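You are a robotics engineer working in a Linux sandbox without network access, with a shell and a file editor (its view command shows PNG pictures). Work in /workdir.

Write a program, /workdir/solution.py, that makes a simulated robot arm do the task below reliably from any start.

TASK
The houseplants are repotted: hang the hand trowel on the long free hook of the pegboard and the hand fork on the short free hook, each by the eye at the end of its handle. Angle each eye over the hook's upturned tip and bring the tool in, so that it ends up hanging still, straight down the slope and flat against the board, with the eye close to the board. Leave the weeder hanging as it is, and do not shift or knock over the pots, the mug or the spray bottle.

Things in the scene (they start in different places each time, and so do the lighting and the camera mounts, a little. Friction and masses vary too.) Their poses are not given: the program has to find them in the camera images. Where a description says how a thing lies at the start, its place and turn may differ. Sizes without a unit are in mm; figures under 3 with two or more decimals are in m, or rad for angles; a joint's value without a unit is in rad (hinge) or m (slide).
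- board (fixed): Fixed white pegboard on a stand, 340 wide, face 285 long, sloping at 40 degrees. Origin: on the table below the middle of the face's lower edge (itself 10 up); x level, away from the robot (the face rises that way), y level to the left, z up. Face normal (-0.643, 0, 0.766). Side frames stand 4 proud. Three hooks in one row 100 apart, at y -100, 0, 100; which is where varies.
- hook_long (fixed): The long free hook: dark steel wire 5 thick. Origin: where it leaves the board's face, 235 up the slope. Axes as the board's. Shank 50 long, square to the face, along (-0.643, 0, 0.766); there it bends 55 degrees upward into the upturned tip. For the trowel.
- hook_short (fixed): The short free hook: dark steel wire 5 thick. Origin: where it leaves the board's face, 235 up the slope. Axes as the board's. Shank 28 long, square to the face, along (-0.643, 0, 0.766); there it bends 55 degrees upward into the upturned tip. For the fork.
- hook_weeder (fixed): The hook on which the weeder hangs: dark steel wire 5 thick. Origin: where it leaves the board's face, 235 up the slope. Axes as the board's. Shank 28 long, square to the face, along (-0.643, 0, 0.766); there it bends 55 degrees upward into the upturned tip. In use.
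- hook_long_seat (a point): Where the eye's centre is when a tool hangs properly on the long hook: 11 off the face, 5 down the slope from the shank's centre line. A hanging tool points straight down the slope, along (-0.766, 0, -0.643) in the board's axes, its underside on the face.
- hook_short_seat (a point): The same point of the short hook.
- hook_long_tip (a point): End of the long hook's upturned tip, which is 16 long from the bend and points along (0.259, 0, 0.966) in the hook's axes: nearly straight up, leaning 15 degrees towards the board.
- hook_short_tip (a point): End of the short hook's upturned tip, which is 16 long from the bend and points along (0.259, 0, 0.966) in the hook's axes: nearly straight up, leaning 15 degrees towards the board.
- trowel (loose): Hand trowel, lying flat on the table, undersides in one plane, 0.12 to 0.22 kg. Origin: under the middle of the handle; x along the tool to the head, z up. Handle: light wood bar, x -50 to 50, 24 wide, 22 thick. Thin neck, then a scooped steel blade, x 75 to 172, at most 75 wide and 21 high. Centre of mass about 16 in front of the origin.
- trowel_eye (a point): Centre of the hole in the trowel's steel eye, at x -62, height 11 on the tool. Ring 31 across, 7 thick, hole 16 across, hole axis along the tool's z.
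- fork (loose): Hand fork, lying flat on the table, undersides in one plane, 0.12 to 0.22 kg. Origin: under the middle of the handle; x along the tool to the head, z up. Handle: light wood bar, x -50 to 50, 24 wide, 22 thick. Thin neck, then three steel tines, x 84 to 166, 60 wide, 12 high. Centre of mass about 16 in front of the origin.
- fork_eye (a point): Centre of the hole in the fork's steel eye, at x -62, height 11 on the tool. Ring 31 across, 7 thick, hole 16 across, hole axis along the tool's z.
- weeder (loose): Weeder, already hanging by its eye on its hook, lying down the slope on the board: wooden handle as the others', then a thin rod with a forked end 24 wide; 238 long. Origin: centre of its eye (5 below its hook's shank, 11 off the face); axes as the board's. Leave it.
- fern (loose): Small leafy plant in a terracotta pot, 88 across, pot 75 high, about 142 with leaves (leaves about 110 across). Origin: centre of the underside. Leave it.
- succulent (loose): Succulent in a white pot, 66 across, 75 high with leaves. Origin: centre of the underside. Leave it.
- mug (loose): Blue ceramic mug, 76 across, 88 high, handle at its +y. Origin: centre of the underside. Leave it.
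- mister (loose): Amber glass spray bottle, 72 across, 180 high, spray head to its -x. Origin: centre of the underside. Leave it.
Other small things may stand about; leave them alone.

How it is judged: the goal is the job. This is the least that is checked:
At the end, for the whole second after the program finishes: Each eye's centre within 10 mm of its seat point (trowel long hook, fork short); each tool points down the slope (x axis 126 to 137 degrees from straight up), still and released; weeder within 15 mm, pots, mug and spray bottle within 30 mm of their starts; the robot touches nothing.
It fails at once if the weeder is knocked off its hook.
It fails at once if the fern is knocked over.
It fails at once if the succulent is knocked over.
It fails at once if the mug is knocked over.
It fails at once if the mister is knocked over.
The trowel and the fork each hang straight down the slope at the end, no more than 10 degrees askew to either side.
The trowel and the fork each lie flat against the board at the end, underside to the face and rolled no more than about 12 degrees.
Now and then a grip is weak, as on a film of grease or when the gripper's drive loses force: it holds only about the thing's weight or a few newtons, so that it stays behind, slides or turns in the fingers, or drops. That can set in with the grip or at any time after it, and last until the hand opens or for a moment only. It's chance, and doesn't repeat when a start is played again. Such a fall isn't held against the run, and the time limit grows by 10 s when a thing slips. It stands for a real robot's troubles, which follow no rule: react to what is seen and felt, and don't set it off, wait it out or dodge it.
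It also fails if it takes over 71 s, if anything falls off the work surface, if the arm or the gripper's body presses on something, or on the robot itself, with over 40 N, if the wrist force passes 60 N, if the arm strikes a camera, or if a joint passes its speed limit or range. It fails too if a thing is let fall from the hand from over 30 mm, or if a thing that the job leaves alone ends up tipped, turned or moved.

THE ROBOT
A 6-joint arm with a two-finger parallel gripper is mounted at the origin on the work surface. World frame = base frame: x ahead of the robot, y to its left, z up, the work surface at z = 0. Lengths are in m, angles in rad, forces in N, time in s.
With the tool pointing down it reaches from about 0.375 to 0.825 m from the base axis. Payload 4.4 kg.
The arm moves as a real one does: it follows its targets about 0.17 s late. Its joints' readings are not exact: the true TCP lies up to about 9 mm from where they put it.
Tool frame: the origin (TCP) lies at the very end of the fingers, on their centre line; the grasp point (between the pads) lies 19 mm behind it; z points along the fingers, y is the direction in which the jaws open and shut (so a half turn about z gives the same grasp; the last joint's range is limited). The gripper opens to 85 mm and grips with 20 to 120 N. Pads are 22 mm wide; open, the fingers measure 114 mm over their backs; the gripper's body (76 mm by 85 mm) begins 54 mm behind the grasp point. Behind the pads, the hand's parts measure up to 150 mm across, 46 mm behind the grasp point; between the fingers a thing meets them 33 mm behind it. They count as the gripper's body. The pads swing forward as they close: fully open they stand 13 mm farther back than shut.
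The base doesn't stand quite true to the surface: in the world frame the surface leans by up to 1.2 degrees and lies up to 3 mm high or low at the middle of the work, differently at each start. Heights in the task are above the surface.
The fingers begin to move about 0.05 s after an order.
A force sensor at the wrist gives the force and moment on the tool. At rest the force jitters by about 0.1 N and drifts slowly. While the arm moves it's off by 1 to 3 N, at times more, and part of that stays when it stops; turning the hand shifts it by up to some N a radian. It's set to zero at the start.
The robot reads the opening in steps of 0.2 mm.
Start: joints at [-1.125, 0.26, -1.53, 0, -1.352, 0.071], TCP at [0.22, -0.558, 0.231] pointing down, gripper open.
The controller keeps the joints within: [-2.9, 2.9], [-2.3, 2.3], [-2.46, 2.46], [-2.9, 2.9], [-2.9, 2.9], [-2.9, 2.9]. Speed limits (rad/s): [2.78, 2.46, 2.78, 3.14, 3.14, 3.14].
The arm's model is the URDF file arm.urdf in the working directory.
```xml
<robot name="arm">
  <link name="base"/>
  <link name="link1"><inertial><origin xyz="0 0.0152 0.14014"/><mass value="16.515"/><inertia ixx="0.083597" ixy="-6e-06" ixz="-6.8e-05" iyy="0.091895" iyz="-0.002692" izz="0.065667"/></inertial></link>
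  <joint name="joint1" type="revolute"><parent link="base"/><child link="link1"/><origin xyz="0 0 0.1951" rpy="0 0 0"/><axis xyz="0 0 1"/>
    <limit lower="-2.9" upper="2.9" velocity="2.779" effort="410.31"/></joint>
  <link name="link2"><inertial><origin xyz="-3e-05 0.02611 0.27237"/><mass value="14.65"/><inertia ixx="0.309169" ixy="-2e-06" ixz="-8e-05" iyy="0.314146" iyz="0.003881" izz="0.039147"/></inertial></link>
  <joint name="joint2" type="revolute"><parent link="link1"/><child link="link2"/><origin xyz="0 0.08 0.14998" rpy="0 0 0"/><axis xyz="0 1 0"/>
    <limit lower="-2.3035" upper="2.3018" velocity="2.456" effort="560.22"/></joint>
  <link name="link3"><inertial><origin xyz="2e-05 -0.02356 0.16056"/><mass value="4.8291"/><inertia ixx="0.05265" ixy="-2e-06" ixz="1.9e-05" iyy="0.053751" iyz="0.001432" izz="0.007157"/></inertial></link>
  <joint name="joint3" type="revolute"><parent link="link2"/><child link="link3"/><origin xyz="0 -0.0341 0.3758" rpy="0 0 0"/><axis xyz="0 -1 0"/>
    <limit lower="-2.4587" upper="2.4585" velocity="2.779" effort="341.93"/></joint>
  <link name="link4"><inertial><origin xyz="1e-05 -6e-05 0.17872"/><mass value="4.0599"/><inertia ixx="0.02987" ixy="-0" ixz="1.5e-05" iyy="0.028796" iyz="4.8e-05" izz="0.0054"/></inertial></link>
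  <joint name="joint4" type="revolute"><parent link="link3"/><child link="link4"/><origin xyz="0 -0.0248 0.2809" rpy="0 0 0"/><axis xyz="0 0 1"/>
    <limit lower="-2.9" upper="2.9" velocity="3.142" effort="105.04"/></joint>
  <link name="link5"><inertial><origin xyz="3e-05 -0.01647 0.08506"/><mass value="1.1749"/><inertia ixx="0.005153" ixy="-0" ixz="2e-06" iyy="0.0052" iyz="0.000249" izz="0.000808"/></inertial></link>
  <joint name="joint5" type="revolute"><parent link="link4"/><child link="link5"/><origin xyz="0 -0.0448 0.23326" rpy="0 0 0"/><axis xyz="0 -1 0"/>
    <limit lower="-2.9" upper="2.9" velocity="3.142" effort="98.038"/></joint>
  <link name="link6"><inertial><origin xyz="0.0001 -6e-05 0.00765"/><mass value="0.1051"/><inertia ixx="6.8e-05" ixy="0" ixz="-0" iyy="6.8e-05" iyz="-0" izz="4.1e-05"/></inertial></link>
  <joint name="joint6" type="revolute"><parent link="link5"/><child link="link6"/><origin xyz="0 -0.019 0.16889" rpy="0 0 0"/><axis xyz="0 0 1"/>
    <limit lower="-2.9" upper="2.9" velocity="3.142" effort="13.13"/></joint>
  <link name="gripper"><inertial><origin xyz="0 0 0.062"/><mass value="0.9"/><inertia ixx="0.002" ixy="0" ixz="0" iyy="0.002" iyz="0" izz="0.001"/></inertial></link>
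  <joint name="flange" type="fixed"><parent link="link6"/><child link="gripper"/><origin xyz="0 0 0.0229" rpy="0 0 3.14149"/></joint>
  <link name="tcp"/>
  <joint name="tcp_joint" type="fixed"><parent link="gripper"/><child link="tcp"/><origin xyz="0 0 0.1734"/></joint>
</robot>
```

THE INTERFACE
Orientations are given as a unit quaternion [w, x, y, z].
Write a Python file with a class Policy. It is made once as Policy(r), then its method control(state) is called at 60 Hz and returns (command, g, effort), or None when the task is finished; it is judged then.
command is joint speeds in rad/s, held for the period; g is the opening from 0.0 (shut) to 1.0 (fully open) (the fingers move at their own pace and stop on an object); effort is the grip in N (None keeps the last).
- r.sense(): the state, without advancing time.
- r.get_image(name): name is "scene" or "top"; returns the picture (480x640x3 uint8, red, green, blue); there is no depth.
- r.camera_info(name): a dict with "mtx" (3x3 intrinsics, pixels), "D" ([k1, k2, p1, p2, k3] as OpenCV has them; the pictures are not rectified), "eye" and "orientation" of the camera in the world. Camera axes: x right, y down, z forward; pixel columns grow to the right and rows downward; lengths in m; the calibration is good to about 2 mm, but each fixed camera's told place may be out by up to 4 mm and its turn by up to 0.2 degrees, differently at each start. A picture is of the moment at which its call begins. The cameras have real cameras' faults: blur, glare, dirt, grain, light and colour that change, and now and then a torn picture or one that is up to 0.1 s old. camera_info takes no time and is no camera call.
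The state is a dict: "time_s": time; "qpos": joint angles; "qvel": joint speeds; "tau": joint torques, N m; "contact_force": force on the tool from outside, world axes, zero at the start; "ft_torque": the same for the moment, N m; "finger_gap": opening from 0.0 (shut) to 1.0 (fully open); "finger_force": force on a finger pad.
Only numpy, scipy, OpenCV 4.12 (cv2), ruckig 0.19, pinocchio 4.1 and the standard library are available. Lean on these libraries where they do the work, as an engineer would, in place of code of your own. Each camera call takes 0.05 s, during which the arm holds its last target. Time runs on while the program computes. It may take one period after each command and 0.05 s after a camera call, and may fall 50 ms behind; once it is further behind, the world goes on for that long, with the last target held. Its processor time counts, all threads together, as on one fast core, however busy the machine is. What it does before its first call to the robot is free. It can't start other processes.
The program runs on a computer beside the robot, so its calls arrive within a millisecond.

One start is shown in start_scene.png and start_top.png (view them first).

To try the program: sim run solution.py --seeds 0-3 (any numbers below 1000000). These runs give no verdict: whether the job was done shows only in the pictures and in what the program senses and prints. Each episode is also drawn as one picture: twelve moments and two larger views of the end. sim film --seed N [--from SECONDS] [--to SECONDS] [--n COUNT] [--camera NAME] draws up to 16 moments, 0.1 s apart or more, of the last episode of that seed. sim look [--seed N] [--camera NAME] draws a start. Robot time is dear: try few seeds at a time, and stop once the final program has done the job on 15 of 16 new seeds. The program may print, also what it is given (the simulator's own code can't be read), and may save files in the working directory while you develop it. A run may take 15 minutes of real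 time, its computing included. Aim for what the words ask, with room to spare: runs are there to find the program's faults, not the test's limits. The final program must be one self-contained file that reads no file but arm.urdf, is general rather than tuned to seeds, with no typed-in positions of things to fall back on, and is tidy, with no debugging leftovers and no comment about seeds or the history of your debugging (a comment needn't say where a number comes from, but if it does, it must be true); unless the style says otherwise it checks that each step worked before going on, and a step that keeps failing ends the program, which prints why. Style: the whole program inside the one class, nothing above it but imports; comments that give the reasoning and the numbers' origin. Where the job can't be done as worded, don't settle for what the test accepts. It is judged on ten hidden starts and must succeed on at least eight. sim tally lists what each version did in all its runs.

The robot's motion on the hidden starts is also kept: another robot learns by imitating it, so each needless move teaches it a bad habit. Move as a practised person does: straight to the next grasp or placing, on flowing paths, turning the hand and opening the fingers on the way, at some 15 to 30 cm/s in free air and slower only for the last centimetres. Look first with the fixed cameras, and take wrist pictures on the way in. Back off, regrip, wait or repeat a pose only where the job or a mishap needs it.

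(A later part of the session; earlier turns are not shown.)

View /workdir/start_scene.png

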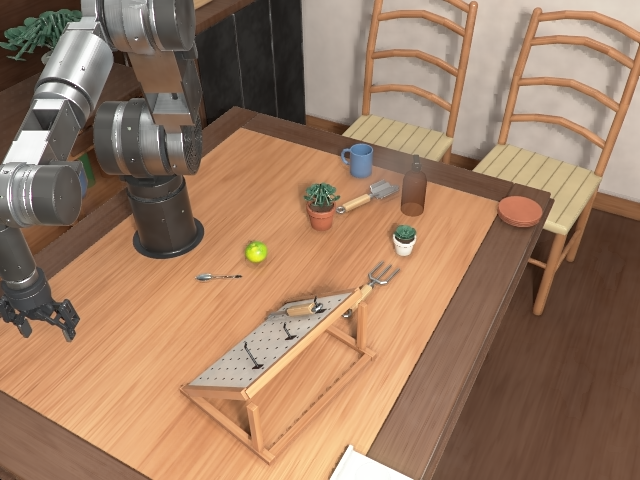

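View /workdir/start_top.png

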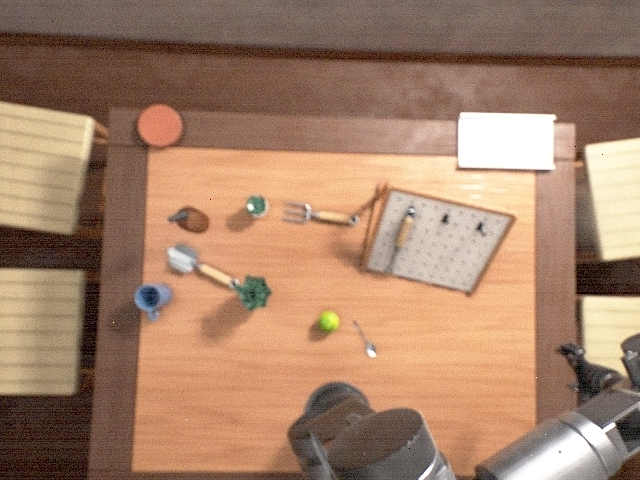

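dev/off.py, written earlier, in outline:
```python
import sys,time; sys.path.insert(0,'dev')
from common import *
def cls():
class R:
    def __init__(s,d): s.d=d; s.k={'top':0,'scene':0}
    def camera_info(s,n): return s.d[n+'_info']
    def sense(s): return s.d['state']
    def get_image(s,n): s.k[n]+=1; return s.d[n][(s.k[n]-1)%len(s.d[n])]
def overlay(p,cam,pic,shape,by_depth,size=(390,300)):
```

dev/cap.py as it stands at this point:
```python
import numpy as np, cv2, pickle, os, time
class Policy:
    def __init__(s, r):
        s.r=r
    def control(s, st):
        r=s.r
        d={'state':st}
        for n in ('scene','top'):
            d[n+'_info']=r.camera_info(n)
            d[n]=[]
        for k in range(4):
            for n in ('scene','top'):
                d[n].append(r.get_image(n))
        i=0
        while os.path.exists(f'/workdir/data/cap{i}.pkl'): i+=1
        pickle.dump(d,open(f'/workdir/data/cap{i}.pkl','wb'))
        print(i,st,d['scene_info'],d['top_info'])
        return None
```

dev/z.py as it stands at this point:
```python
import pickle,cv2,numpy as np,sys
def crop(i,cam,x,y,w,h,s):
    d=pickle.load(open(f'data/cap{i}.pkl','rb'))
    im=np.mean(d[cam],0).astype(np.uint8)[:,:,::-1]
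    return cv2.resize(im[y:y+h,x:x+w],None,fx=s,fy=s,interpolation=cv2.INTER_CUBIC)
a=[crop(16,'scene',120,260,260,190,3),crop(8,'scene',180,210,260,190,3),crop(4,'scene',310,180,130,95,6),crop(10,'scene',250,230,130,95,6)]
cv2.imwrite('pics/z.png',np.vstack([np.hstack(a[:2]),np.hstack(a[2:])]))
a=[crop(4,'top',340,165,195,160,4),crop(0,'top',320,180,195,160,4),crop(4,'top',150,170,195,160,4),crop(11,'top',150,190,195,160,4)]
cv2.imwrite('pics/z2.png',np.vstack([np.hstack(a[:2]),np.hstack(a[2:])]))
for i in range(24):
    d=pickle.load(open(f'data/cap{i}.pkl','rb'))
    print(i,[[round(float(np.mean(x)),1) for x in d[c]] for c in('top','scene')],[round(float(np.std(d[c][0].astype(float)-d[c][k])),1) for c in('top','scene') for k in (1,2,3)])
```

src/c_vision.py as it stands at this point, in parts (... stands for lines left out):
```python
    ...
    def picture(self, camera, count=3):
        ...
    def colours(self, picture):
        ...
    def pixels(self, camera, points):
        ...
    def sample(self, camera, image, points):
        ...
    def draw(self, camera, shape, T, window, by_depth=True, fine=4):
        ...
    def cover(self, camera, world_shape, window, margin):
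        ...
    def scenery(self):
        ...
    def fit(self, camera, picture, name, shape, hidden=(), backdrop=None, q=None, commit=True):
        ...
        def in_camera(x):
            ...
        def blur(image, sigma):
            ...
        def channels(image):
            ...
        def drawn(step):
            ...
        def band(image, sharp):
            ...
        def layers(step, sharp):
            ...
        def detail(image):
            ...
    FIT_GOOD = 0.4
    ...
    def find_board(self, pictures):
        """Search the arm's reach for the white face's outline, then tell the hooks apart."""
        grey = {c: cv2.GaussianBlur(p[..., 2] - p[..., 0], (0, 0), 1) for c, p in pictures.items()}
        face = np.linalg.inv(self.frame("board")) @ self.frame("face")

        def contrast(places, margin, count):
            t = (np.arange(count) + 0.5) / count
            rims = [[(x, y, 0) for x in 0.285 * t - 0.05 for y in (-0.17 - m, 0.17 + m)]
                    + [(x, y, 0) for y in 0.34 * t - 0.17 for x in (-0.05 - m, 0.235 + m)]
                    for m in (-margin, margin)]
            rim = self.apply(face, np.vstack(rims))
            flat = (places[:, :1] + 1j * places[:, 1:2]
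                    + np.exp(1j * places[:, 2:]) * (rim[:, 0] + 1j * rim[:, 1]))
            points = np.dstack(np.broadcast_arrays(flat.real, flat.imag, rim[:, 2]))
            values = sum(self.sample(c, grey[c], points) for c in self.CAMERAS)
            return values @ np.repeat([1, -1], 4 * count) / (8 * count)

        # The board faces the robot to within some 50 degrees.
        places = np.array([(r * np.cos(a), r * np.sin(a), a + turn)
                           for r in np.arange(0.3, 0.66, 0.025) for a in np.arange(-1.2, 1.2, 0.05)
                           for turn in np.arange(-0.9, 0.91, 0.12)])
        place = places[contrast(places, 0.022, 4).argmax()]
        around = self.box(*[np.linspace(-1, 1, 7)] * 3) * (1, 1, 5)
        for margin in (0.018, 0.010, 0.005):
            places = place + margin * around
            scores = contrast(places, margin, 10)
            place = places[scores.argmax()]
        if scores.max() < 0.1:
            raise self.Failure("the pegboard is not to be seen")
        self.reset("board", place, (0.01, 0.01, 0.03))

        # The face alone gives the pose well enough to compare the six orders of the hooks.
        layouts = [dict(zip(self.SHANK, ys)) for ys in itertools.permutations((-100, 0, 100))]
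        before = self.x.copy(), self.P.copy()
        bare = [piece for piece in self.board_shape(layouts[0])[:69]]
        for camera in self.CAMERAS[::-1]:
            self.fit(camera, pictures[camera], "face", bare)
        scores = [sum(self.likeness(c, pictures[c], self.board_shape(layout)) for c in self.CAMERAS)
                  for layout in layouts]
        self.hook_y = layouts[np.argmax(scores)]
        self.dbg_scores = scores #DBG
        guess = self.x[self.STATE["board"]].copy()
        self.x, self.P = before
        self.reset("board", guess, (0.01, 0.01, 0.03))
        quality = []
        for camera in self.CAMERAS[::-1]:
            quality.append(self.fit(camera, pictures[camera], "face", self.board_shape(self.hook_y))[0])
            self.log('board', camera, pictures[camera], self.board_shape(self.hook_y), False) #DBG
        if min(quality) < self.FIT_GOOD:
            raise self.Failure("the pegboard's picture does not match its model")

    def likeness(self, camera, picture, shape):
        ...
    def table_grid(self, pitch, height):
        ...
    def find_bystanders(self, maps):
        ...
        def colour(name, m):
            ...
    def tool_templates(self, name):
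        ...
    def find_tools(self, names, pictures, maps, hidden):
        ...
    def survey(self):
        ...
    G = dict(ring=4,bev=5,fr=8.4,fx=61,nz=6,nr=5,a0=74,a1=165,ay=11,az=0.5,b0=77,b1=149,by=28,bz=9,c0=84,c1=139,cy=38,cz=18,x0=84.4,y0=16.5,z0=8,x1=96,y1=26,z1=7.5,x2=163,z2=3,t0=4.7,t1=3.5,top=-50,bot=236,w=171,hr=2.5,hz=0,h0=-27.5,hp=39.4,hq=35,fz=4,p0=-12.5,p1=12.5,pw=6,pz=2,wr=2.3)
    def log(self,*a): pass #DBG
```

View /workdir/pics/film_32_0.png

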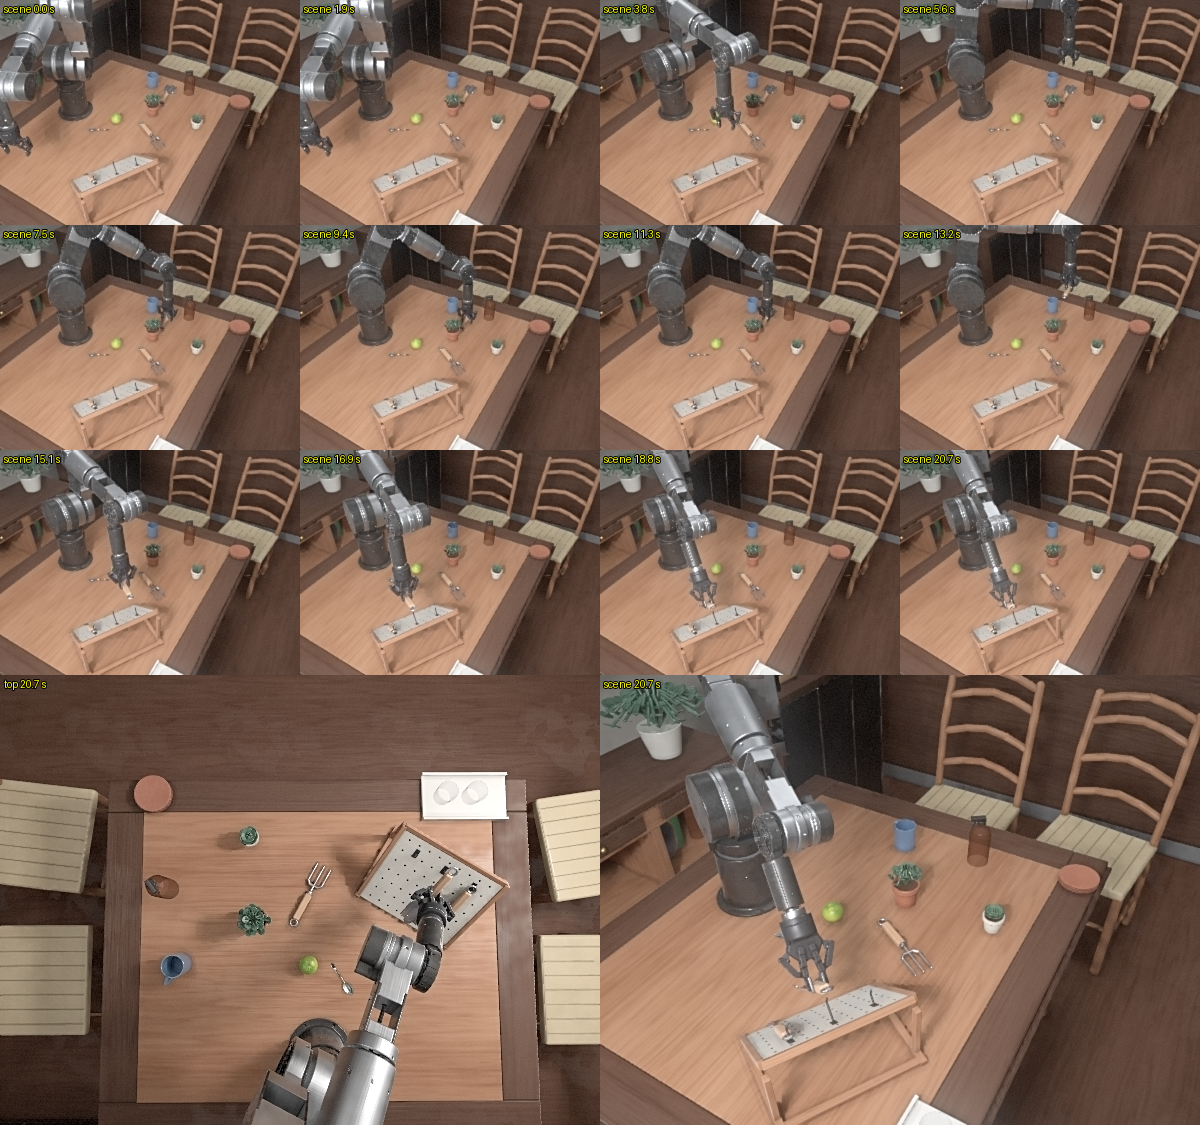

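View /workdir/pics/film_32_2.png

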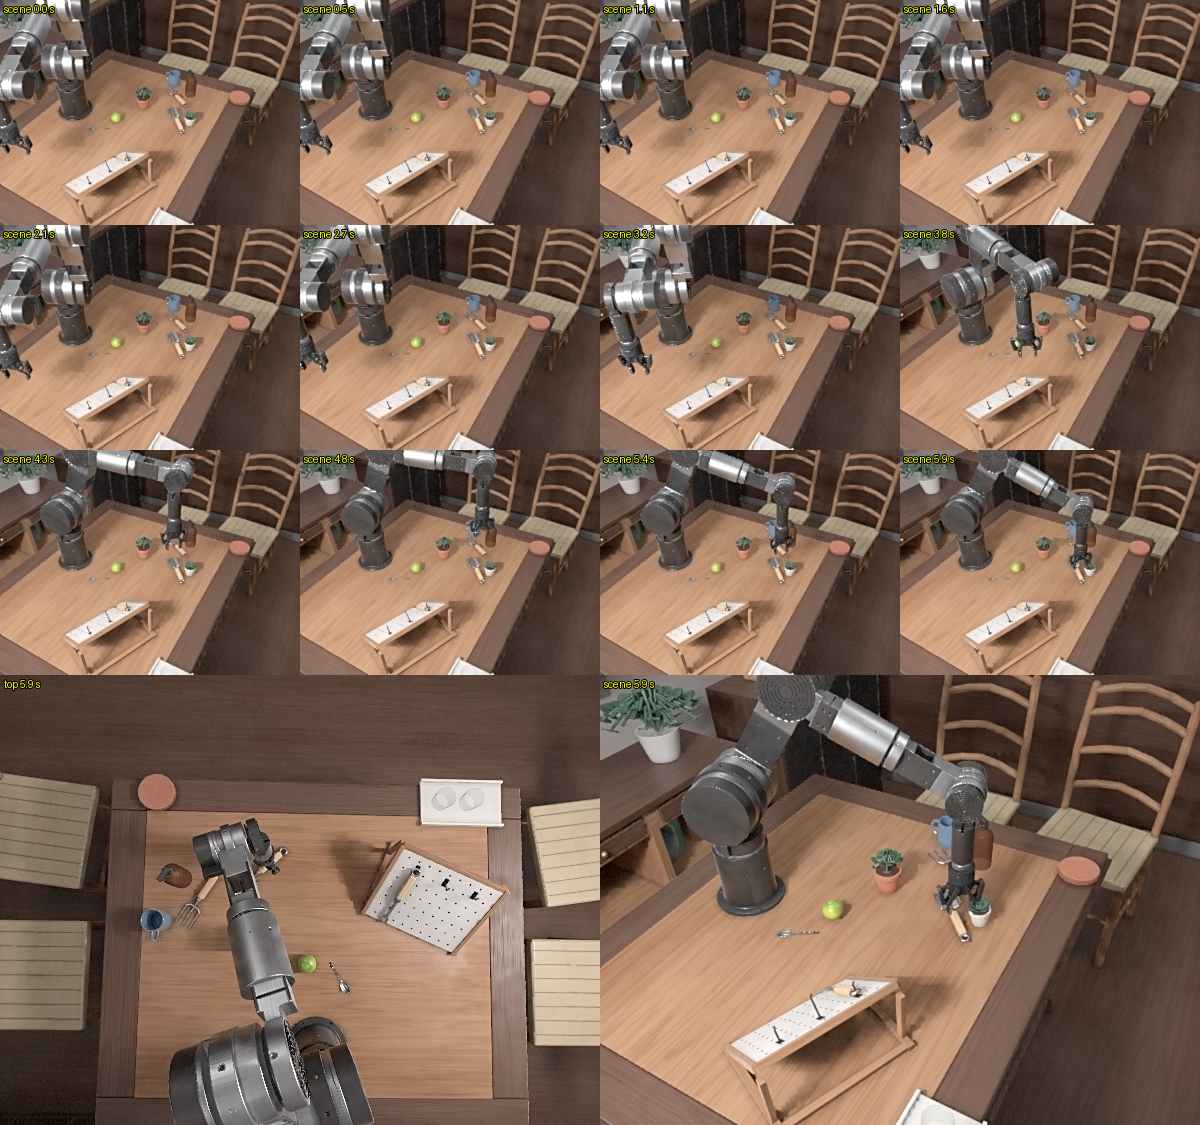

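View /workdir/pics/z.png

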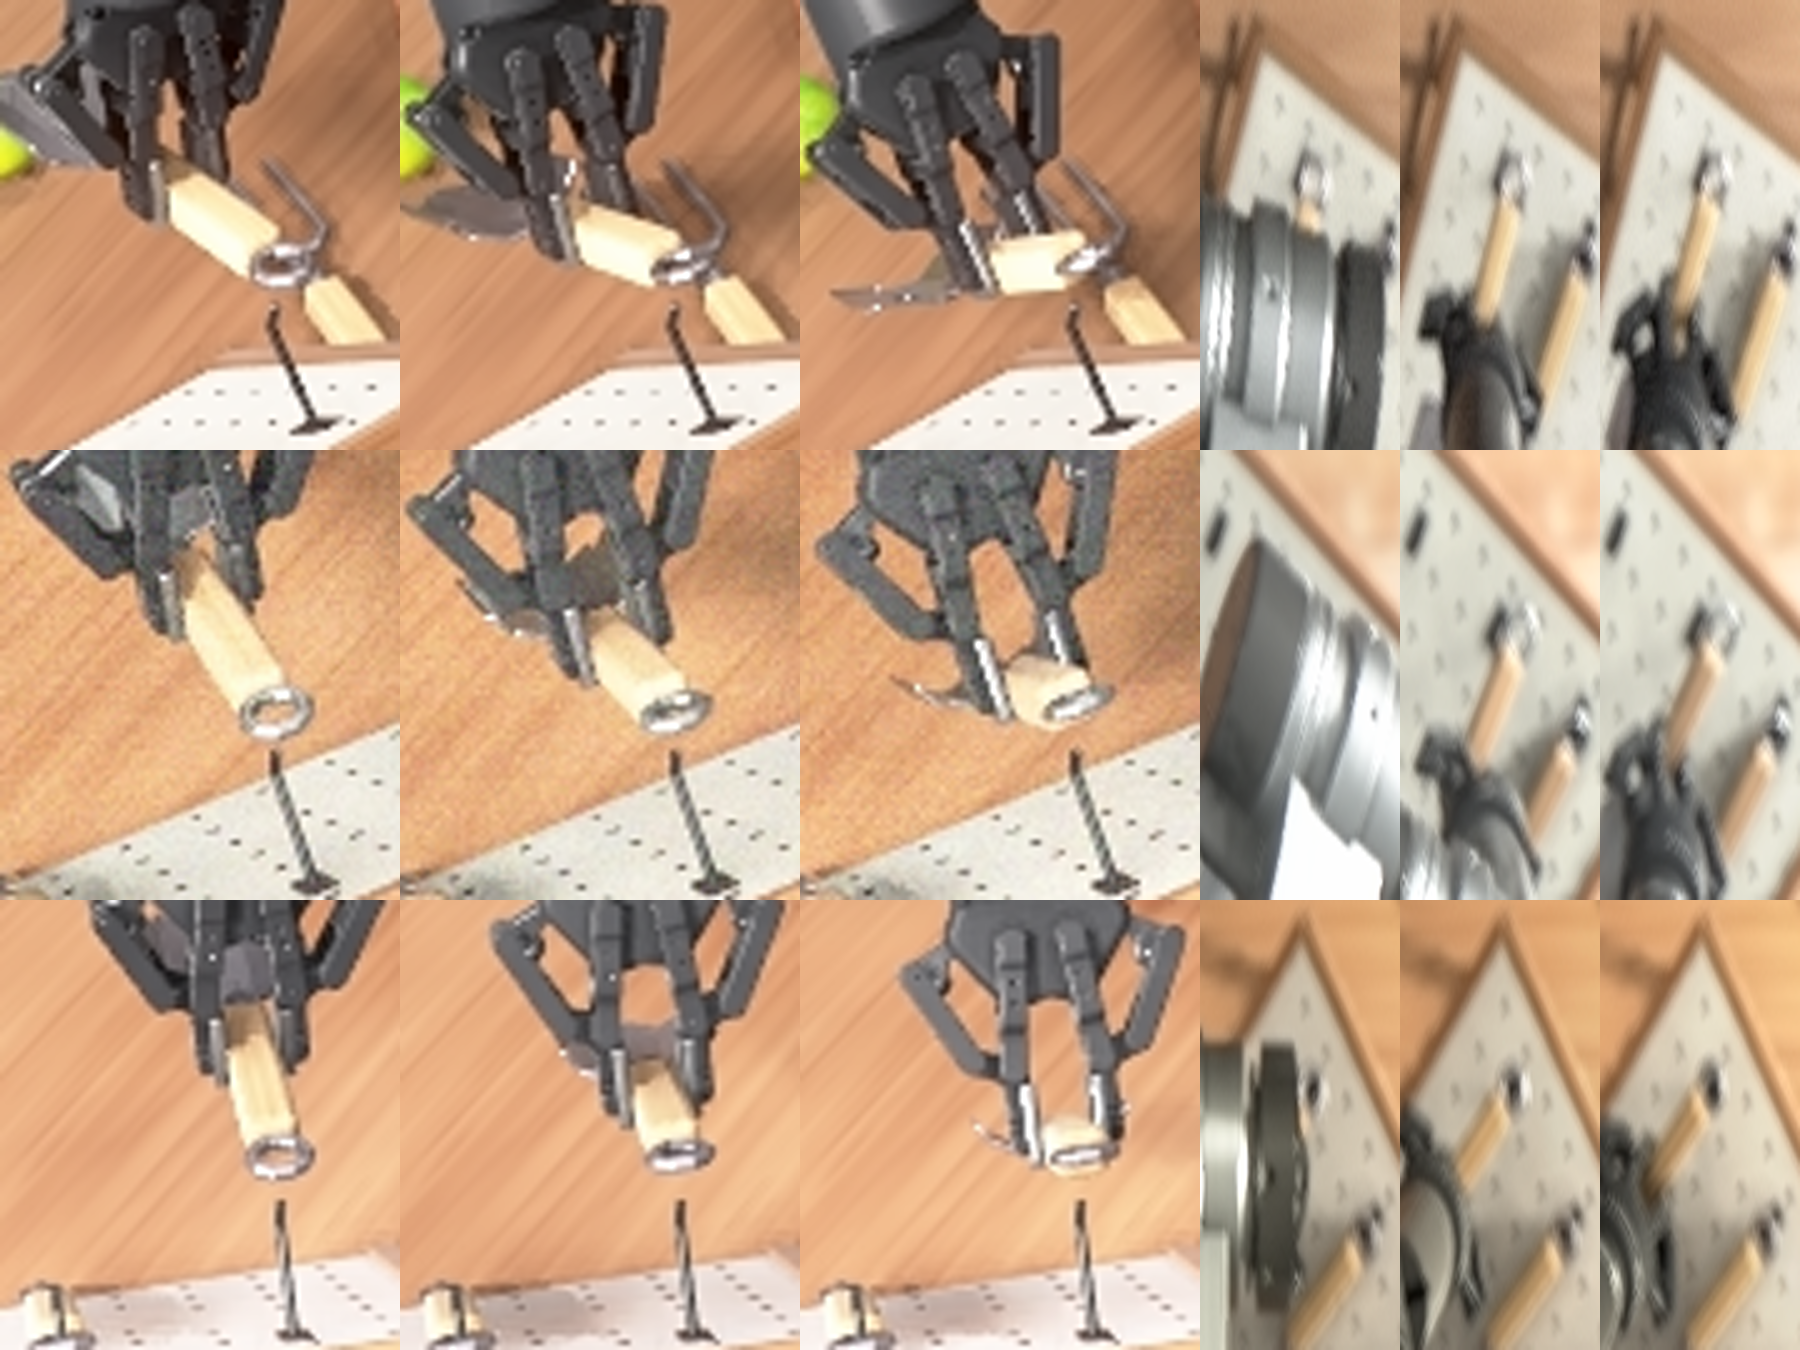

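```bash
cd /workdir; sim film --seed 2 --from 5.5 --to 5.9 --n 4; cat > dev/pl.py <<'E'
from off import *
def plot(t,series,names,path,h=200,w=1700):
    ims=[];cols=[(0,0,255),(0,150,0),(255,0,0),(0,0,0),(200,0,200),(0,160,200)]
    for S,n in zip(series,names):
        S=np.asarray(S).reshape(len(t),-1);im=np.full((h,w,3),255,np.uint8);lo,hi=S.min(),S.max()+1e-9
        X=(t-t[0])/(t[-1]-t[0])*(w-1);Y=lambda v:(h-5)-(v-lo)/(hi-lo)*(h-10)
        for s in range(int(t[0])+1,int(t[-1])+1):
            x=int((s-t[0])/(t[-1]-t[0])*(w-1));cv2.line(im,(x,0),(x,h),(220,)*3);cv2.putText(im,str(s),(x,h-3),0,.4,(90,)*3)
        cv2.line(im,(0,int(Y(0))),(w,int(Y(0))),(180,)*3)
        for k in range(S.shape[1]):cv2.polylines(im,[np.c_[X,Y(S[:,k])].astype(np.int32)],False,cols[k],1,cv2.LINE_AA)
        cv2.putText(im,'%s [%.2f %.2f]'%(n,lo,hi),(5,15),0,.5,(0,0,0));im[-1]=0;ims.append(im)
    cv2.imwrite(path,np.vstack(ims))
if __name__=='__main__':
    d=pickle.load(open(sys.argv[1],'rb'));L=d['L'][1:];t=np.array([s['time_s'] for s in L]);q=np.array([s['qpos'] for s in L]);g=np.array([s['target'] for s in L])
    for lag in np.arange(.1,.25,.02): print(lag,np.array([np.std(q[:,j]-np.interp(t-lag,t,g[:,j])) for j in range(6)])*1000)
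    plot(t,[np.c_[(q[:,j]-np.interp(t-.17,t,g[:,j]))*1000,np.gradient(g[:,j],t)*10] for j in range(6)],['q%d err mrad, vel*10'%j for j in range(1,7)],'pics/z.png')
E
python3 dev/pl.py data/exp_4334.pkl
```

View /workdir/pics/z.png

```text
picture: /workdir/pics/part_0_2.png
0.1 [30.279 12.411 14.38   3.135 18.976 38.35 ]
0.12000000000000001 [22.914 10.283 11.5    2.58  14.398 28.46 ]
0.14 [15.563  8.238  8.74   2.105 10.107 18.625]
0.16000000000000003 [8.276 6.378 6.297 1.78  6.722 9.046]
0.18000000000000002 [2.029 4.94  4.73  1.697 6.057 3.866]
0.2 [ 7.007  4.38   4.97   1.887  8.75  12.094]
0.22000000000000003 [14.259  5.006  6.821  2.274 12.793 21.8  ]
0.24000000000000002 [21.603  6.486  9.361  2.776 17.256 31.651]
```

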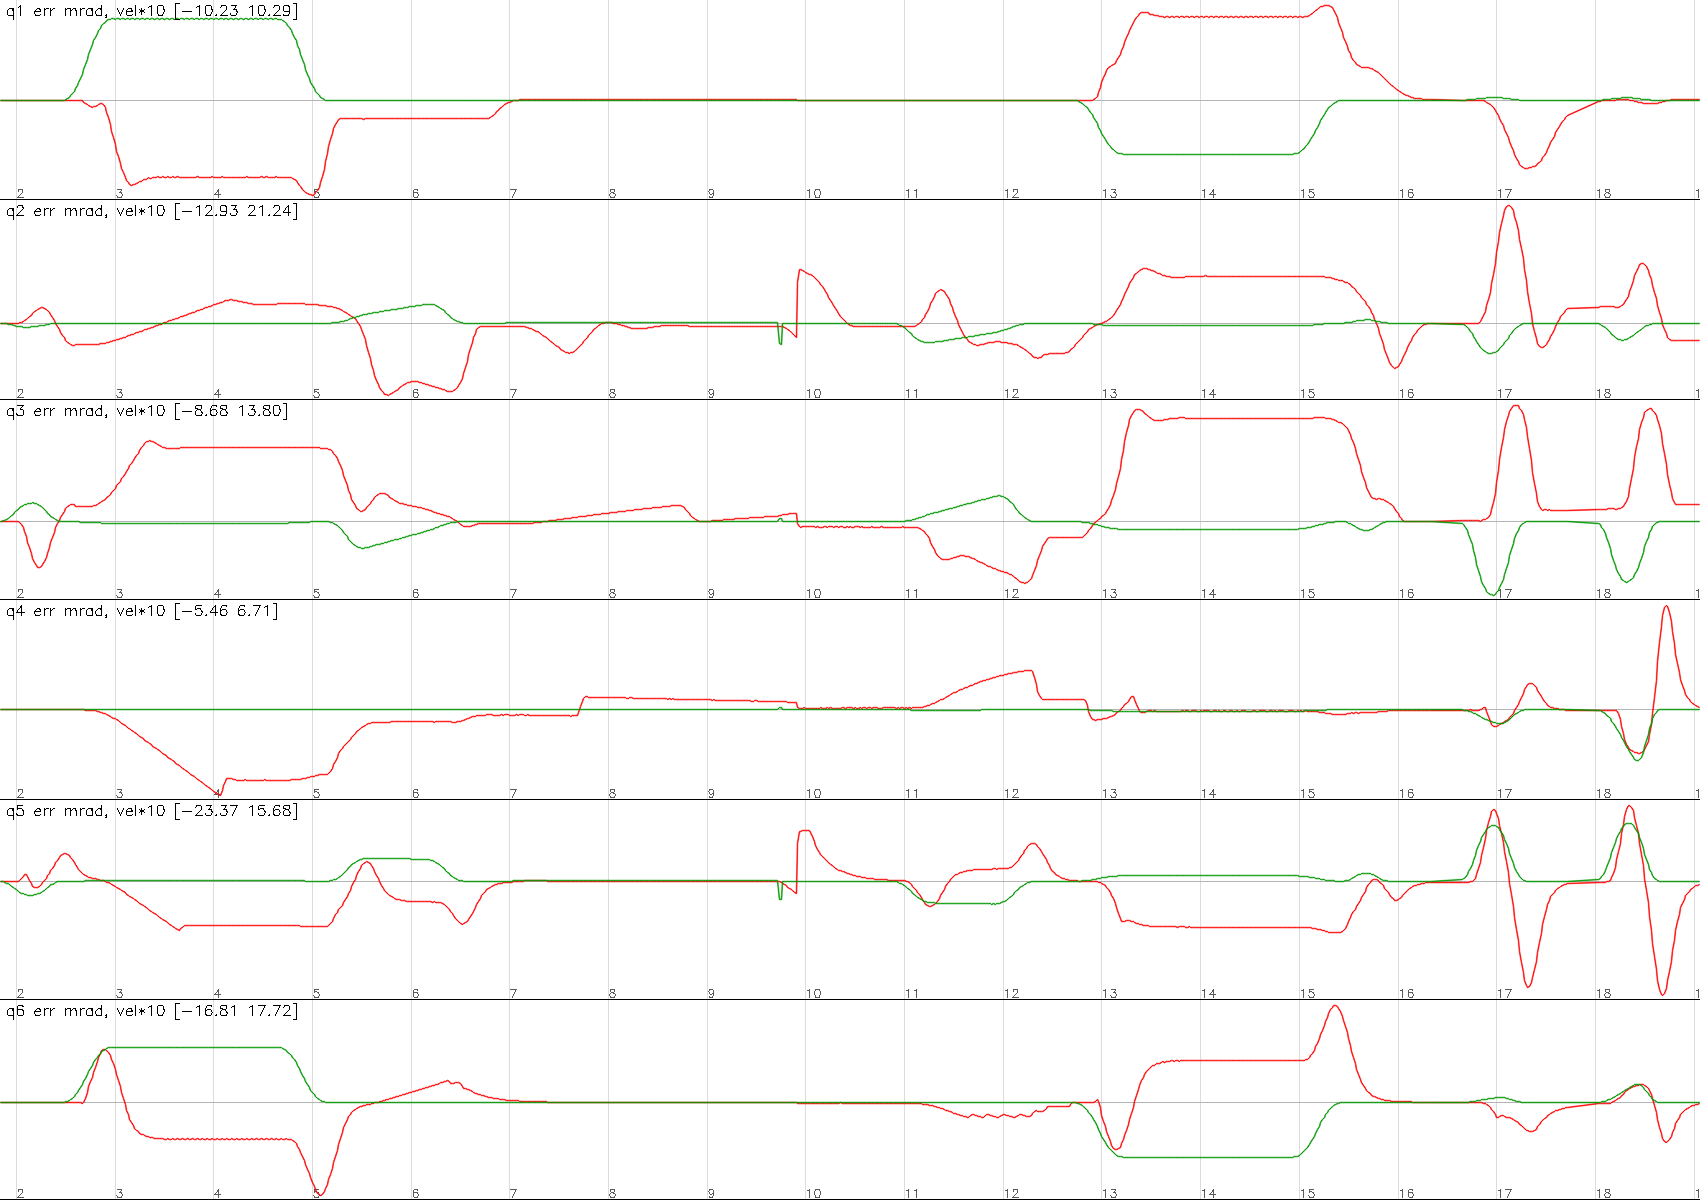

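```bash
cd /workdir; cat > dev/id.py <<'E'
from pl import *
import pinocchio as pin
m=pin.buildModelFromUrdf('arm.urdf');D=m.createData()
d=pickle.load(open(sys.argv[1],'rb'));L=d['L'][1:];t=np.array([s['time_s'] for s in L]);q=np.array([s['qpos'] for s in L]);g=np.array([s['target'] for s in L]);v=np.array([s['qvel'] for s in L])
tau=np.array([s['tau']-pin.computeGeneralizedGravity(m,D,s['qpos']) for s in L])
k=(t>6.3)&(t<13)
S=[];N=[]
for j in(1,2,4):
    S+=[np.c_[(np.interp(t-.17,t,g[:,j])-q[:,j])*1000,np.clip(v[:,j]*200,-10,10)][k],tau[k,j]];N+=['q%d err, v*200'%(j+1),'tau']
plot(t[k],S,N,'pics/z.png')
E
python3 dev/id.py data/exp_4334.pkl
```

View /workdir/pics/z.png

View /workdir/pics/part_0_2.png

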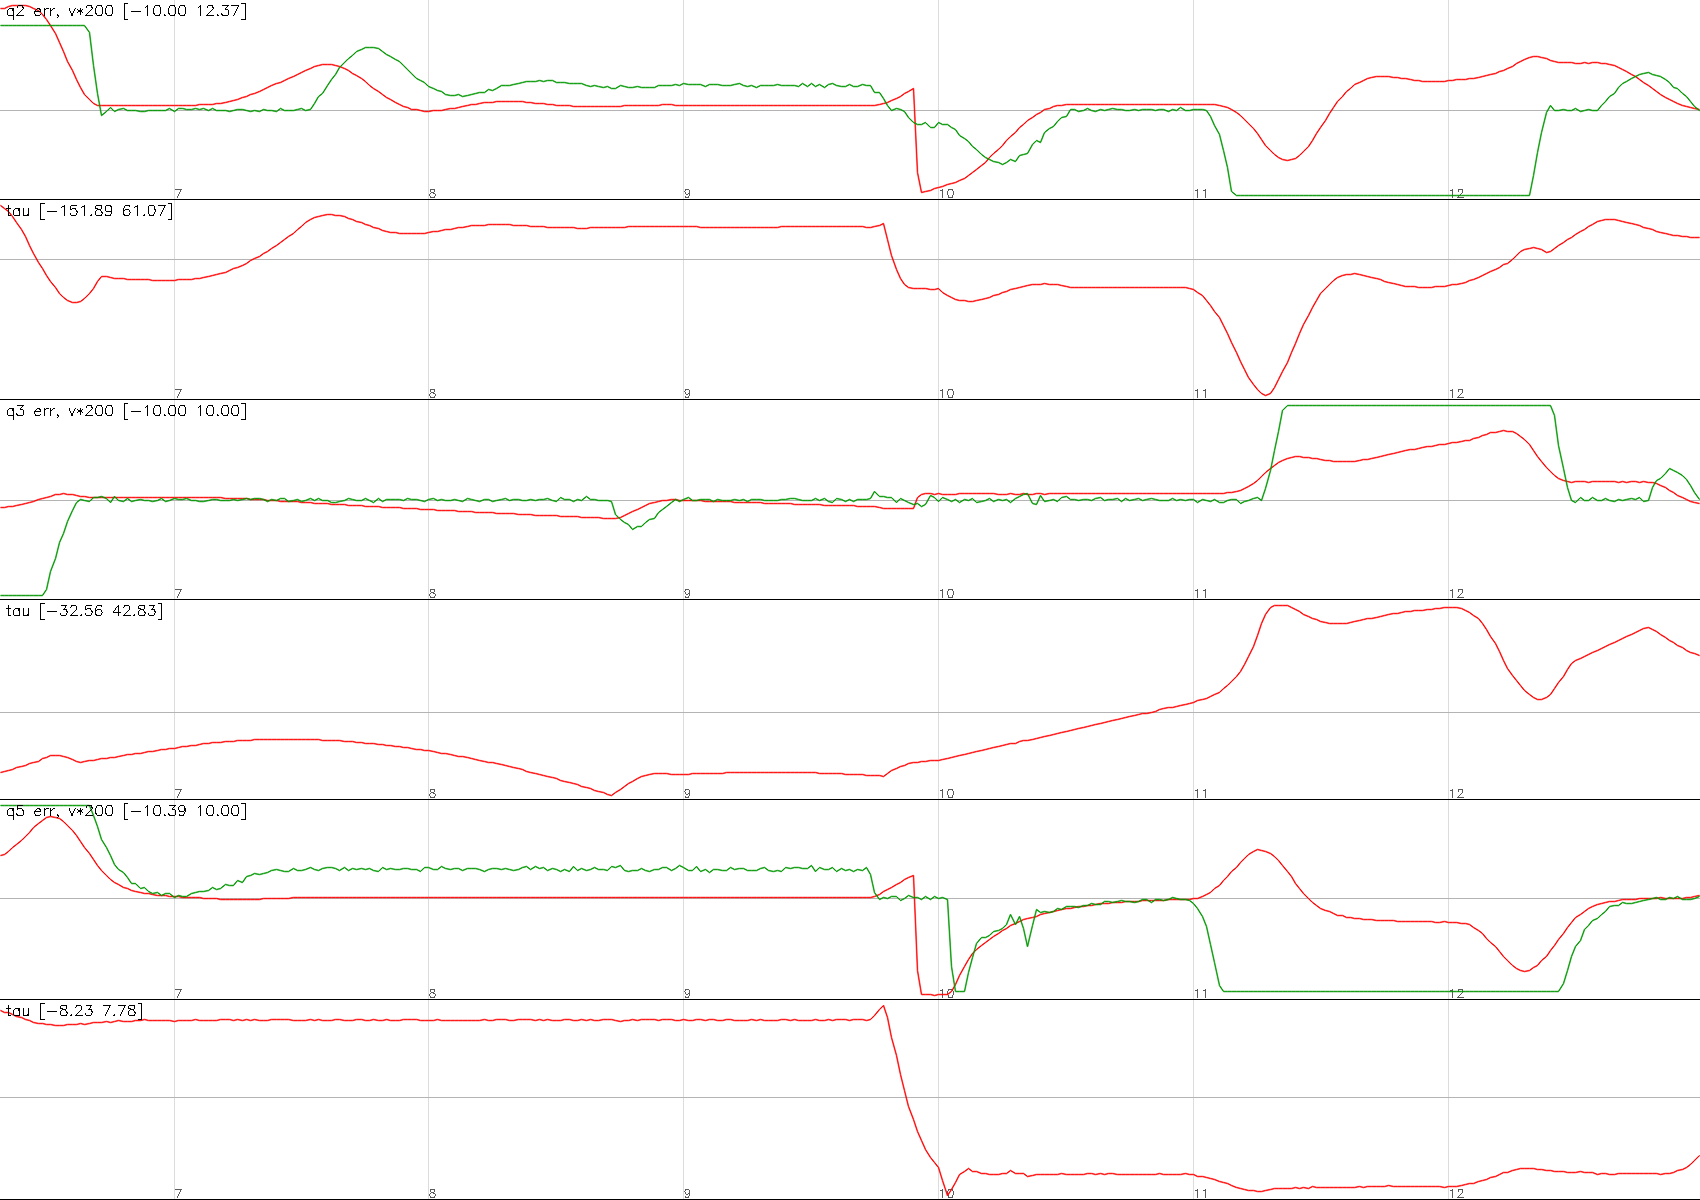

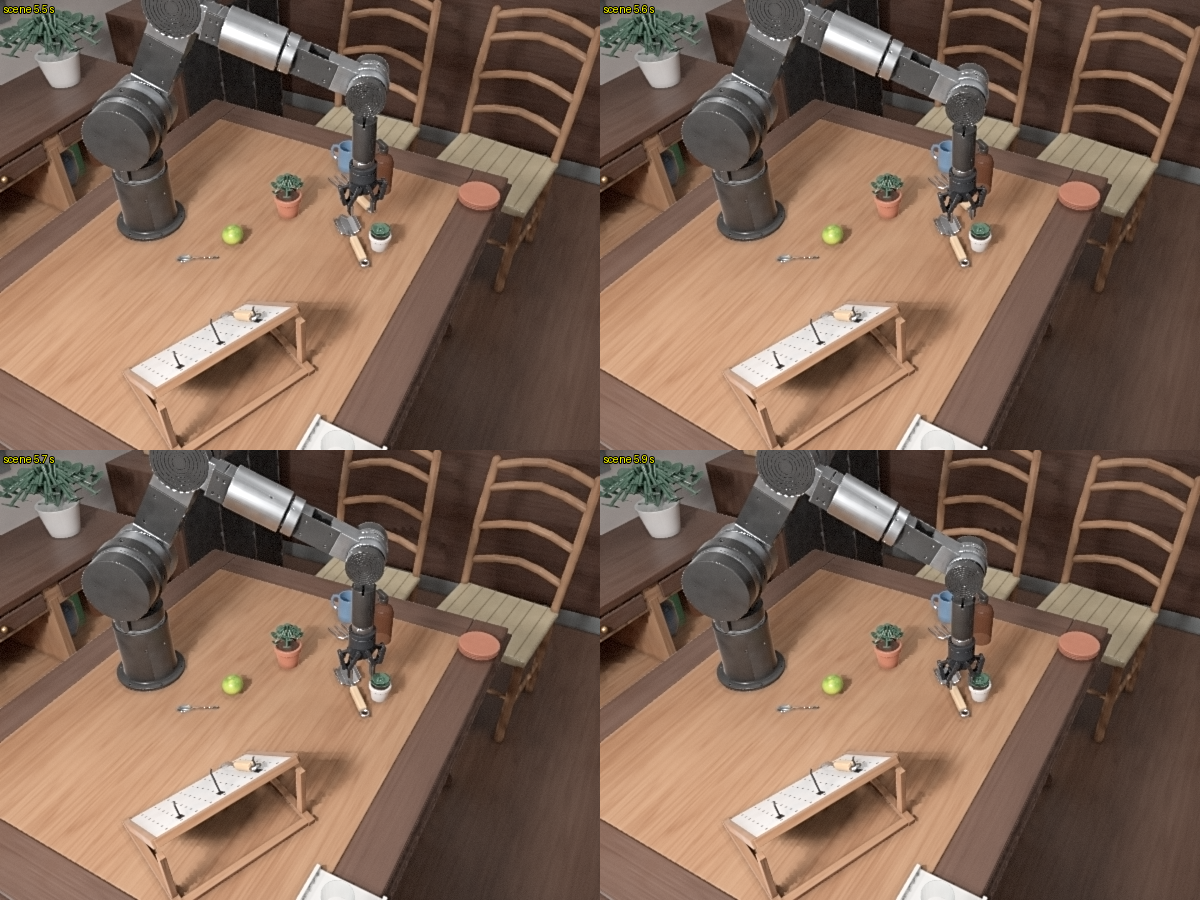

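```bash
cd /workdir; sed -i 's/range(4)/range(3)/' dev/cap.py; sim run dev/cap.py --seeds 24-63 >> dev/cap.log; ls data | grep -c cap
python3 - <<'E'
s=open('src/c_vision.py').read()
s=s.replace("if min(quality) < self.FIT_GOOD:","if max(quality) < self.FIT_GOOD:")
open('src/c_vision.py','w').write(s)
E
cat > dev/cl.py <<'E'
from off import *
from multiprocessing import Pool
import glob
P=cls()
def one(i):
    p=P(R(load(i)));ex=[]
    def log(name,cam,*a):
        ex.append('%.2f/%.0f'%(max(p.dbg['ex']),p.dbg['chi']) if p.dbg else '-');p.dbg=None
    p.log=log
    try:p.survey()
    except P.Failure as e: return f'{i} FAIL {e} {ex}'
    s=f'{i} {" ".join(ex)} lay %.2f'%(np.diff(np.sort(p.dbg_scores))[-1])
    for n in p.HOOK_OF:
        T=np.linalg.inv(p.frame(n))
        for b,xy in p.bystanders.items():
            c=p.apply(T,np.r_[xy,0])*1000
            if -80<c[0]<110 and abs(c[1])<p.BYSTANDERS[b][0]*1000+75: s+=f'  | {n} {b} {c[0]:.0f} {c[1]:.0f}'
        c=p.apply(np.linalg.inv(p.frame('board'))@p.frame(n),[.016,0,0])*1000
        if abs(c[1])<270 and c[0]>-80:s+=f'  | {n} board {c[0]:.0f} {c[1]:.0f}'
    return s
with Pool(4) as pool: print('\n'.join(pool.map(one,range(len(glob.glob('data/cap*'))))))
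E
export OMP_NUM_THREADS=1 OPENBLAS_NUM_THREADS=1; python3 dev/cl.py
```

```text
64
0 0.29/10 0.77/4 0.92/2 0.89/3 0.91/0 0.75/3 lay 0.13
1 0.72/1 0.88/8 0.70/1 0.84/4 0.70/1 0.81/0 lay 0.31  | trowel succulent 7 -68  | fork mister 26 -95
2 0.88/5 0.77/8 0.90/5 0.81/4 0.87/1 0.89/5 lay 0.31
3 0.88/4 0.86/2 0.81/2 0.87/2 0.79/0 0.79/2 lay 0.30  | trowel fern 107 83  | fork board 24 241
4 0.88/6 0.67/16 0.89/1 0.87/6 0.74/1 0.73/9 lay 0.32
5 0.87/9 0.80/2 0.79/1 0.87/5 0.78/1 0.83/1 lay 0.13  | trowel board -76 134
6 0.78/7 0.73/2 0.80/1 0.84/6 0.71/0 0.59/1 lay 0.17
7 0.92/9 0.83/20 0.84/1 0.76/7 0.86/2 0.74/4 lay 0.30  | trowel mister -25 -86
8 0.90/2 0.87/3 0.85/0 0.89/2 0.88/0 0.76/1 lay 0.50  | trowel fern -2 128
9 0.72/2 0.66/5 0.77/1 0.85/6 0.75/1 0.84/5 lay 0.20  | trowel mister -46 99
10 0.86/5 0.83/3 0.87/1 0.81/6 0.84/0 0.91/3 lay 0.28
11 0.74/7 0.78/6 0.81/1 0.84/11 0.79/1 0.75/2 lay 0.05  | trowel fern 12 -106
12 0.81/2 0.80/6 0.81/3 0.93/3 0.87/0 0.86/2 lay 0.23  | trowel fern 37 -72
13 0.86/0 0.82/6 0.80/4 0.82/4 0.79/1 0.82/5 lay 0.34
14 0.94/2 0.82/1 0.89/2 0.79/3 0.84/1 0.39/1 lay 0.39  | trowel mug 88 113
15 0.89/3 0.87/7 0.86/4 0.88/9 0.89/1 0.90/3 lay 0.65
16 0.81/9 0.76/6 0.88/2 0.83/13 0.88/1 0.87/5 lay 0.17
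17 0.74/2 0.86/7 0.81/1 0.84/3 0.73/1 0.80/2 lay 0.50  | trowel succulent -32 67
18 0.94/3 0.87/7 0.85/0 0.92/4 0.89/0 0.85/2 lay 0.40  | trowel fern 9 -78  | fork fern 90 114  | fork mug -73 -101
19 0.83/4 0.66/10 0.84/2 0.83/7 0.87/2 0.72/1 lay 0.30  | trowel fern 51 -86  | fork fern 45 107
20 0.86/8 0.82/2 0.89/2 0.86/3 0.90/1 0.85/3 lay 0.27  | trowel fern -1 96
21 0.79/6 0.80/7 0.81/2 0.87/5 0.78/1 0.89/1 lay 0.33
22 0.84/4 0.83/3 0.84/0 0.86/4 0.79/1 0.89/2 lay 0.31
23 0.74/1 0.81/7 0.87/3 0.89/2 0.87/1 0.83/4 lay 0.32  | trowel fern -11 -80
24 0.82/6 0.89/8 0.87/2 0.88/7 0.88/1 0.89/7 lay 0.33
25 0.91/0 0.86/3 0.91/0 0.91/7 0.86/1 0.85/2 lay 0.22  | trowel fern -64 -100  | fork mister 78 -102
26 0.90/3 0.83/2 0.84/0 0.62/1 0.87/1 0.87/2 lay 0.54  | fork fern -56 95
27 0.87/1 0.81/6 0.88/4 0.79/7 0.79/1 0.87/2 lay 0.47
28 0.87/4 0.76/1 0.86/1 0.88/3 0.86/1 0.88/1 lay 0.35
29 0.86/4 0.89/2 0.79/0 0.88/7 0.82/1 0.90/0 lay 0.23  | fork fern 69 88
30 0.88/6 0.72/8 0.91/2 0.92/9 0.86/0 0.82/5 lay 0.20  | trowel fern -58 -82  | fork board -13 252
31 0.84/5 0.82/7 0.76/1 0.85/7 0.77/0 0.82/4 lay 0.32  | fork mug -75 -109
32 0.87/1 0.76/6 0.92/1 0.91/3 0.91/1 0.87/2 lay 0.28
33 0.83/3 0.90/4 0.86/1 0.92/5 0.84/0 0.84/4 lay 0.42
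34 0.85/3 0.83/3 0.85/1 0.86/5 0.79/1 0.78/3 lay 0.46
35 0.95/2 0.87/4 0.90/3 0.93/2 0.87/1 0.85/2 lay 0.26
36 0.88/3 0.80/4 0.88/1 0.89/2 0.85/3 0.88/10 lay 0.30  | trowel mister 84 -108
37 0.86/7 0.54/1 0.88/4 0.83/5 0.80/0 0.63/2 lay 0.19
38 0.91/7 0.82/7 0.86/1 0.67/1 0.86/1 0.89/4 lay 0.19
39 0.78/3 0.83/11 0.92/2 0.88/3 0.90/1 0.87/4 lay 0.28  | fork fern 106 -81
40 0.91/6 0.89/5 0.83/1 0.91/12 0.83/2 0.87/3 lay 0.35  | fork succulent 72 95
41 0.92/2 0.80/1 0.83/1 0.89/2 0.87/1 0.84/3 lay 0.25
42 0.89/5 0.87/3 0.83/2 0.90/7 0.87/1 0.88/3 lay 0.28
43 0.84/4 0.89/7 0.83/1 0.88/9 0.84/0 0.81/2 lay 0.28  | fork mister 91 -107
44 0.91/2 0.86/1 0.87/0 0.88/3 0.87/1 0.85/0 lay 0.53
45 0.81/5 0.42/10 0.49/1 0.39/2 0.76/1 0.80/3 lay 0.10
46 0.92/2 0.85/3 0.78/0 0.74/6 0.83/1 0.79/3 lay 0.37  | fork fern -39 106
47 0.91/2 0.86/6 0.85/1 0.88/3 0.88/1 0.91/3 lay 0.32
48 0.88/1 0.88/2 0.76/1 0.85/5 0.79/4 0.82/2 lay 0.35
49 0.94/4 0.89/1 0.89/1 0.85/5 0.88/1 0.84/3 lay 0.55
50 0.84/3 0.89/1 0.88/1 0.85/2 0.81/1 0.86/1 lay 0.42  | fork succulent -44 100
51 0.85/2 0.80/7 0.80/2 0.81/5 0.78/0 0.67/1 lay 0.61  | fork board 107 254
52 0.82/4 0.85/2 0.83/1 0.94/3 0.84/0 0.94/3 lay 0.28
53 0.86/5 0.81/1 0.89/1 0.91/6 0.85/1 0.85/3 lay 0.21  | fork succulent 17 82
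54 0.91/3 0.79/6 0.88/1 0.88/3 0.91/1 0.86/5 lay 0.14  | trowel mister 92 102
55 0.92/1 0.84/4 0.88/2 0.84/3 0.84/1 0.74/4 lay 0.52  | trowel succulent 71 -102
56 0.85/13 0.85/2 0.50/1 0.42/5 0.91/2 0.87/5 lay 0.16
57 0.92/8 0.82/8 0.89/1 0.87/5 0.84/0 0.71/1 lay 0.09  | trowel fern 88 111
58 0.89/7 0.88/5 0.85/0 0.87/5 0.90/0 0.84/1 lay 0.56
59 0.84/4 0.72/6 0.89/0 0.89/2 0.80/1 0.84/5 lay 0.20  | fork board -57 267
60 0.83/5 0.87/3 0.84/1 0.87/6 0.81/2 0.85/1 lay 0.22  | fork mister 64 93
61 0.91/2 0.83/1 0.87/1 0.86/6 0.90/1 0.82/1 lay 0.51  | fork fern 19 -77
62 0.92/2 0.86/7 0.81/1 0.88/1 0.84/0 0.94/3 lay 0.45
63 0.84/9 0.73/9 0.79/0 0.84/5 0.83/5 0.77/1 lay 0.06  | trowel fern 41 91
```

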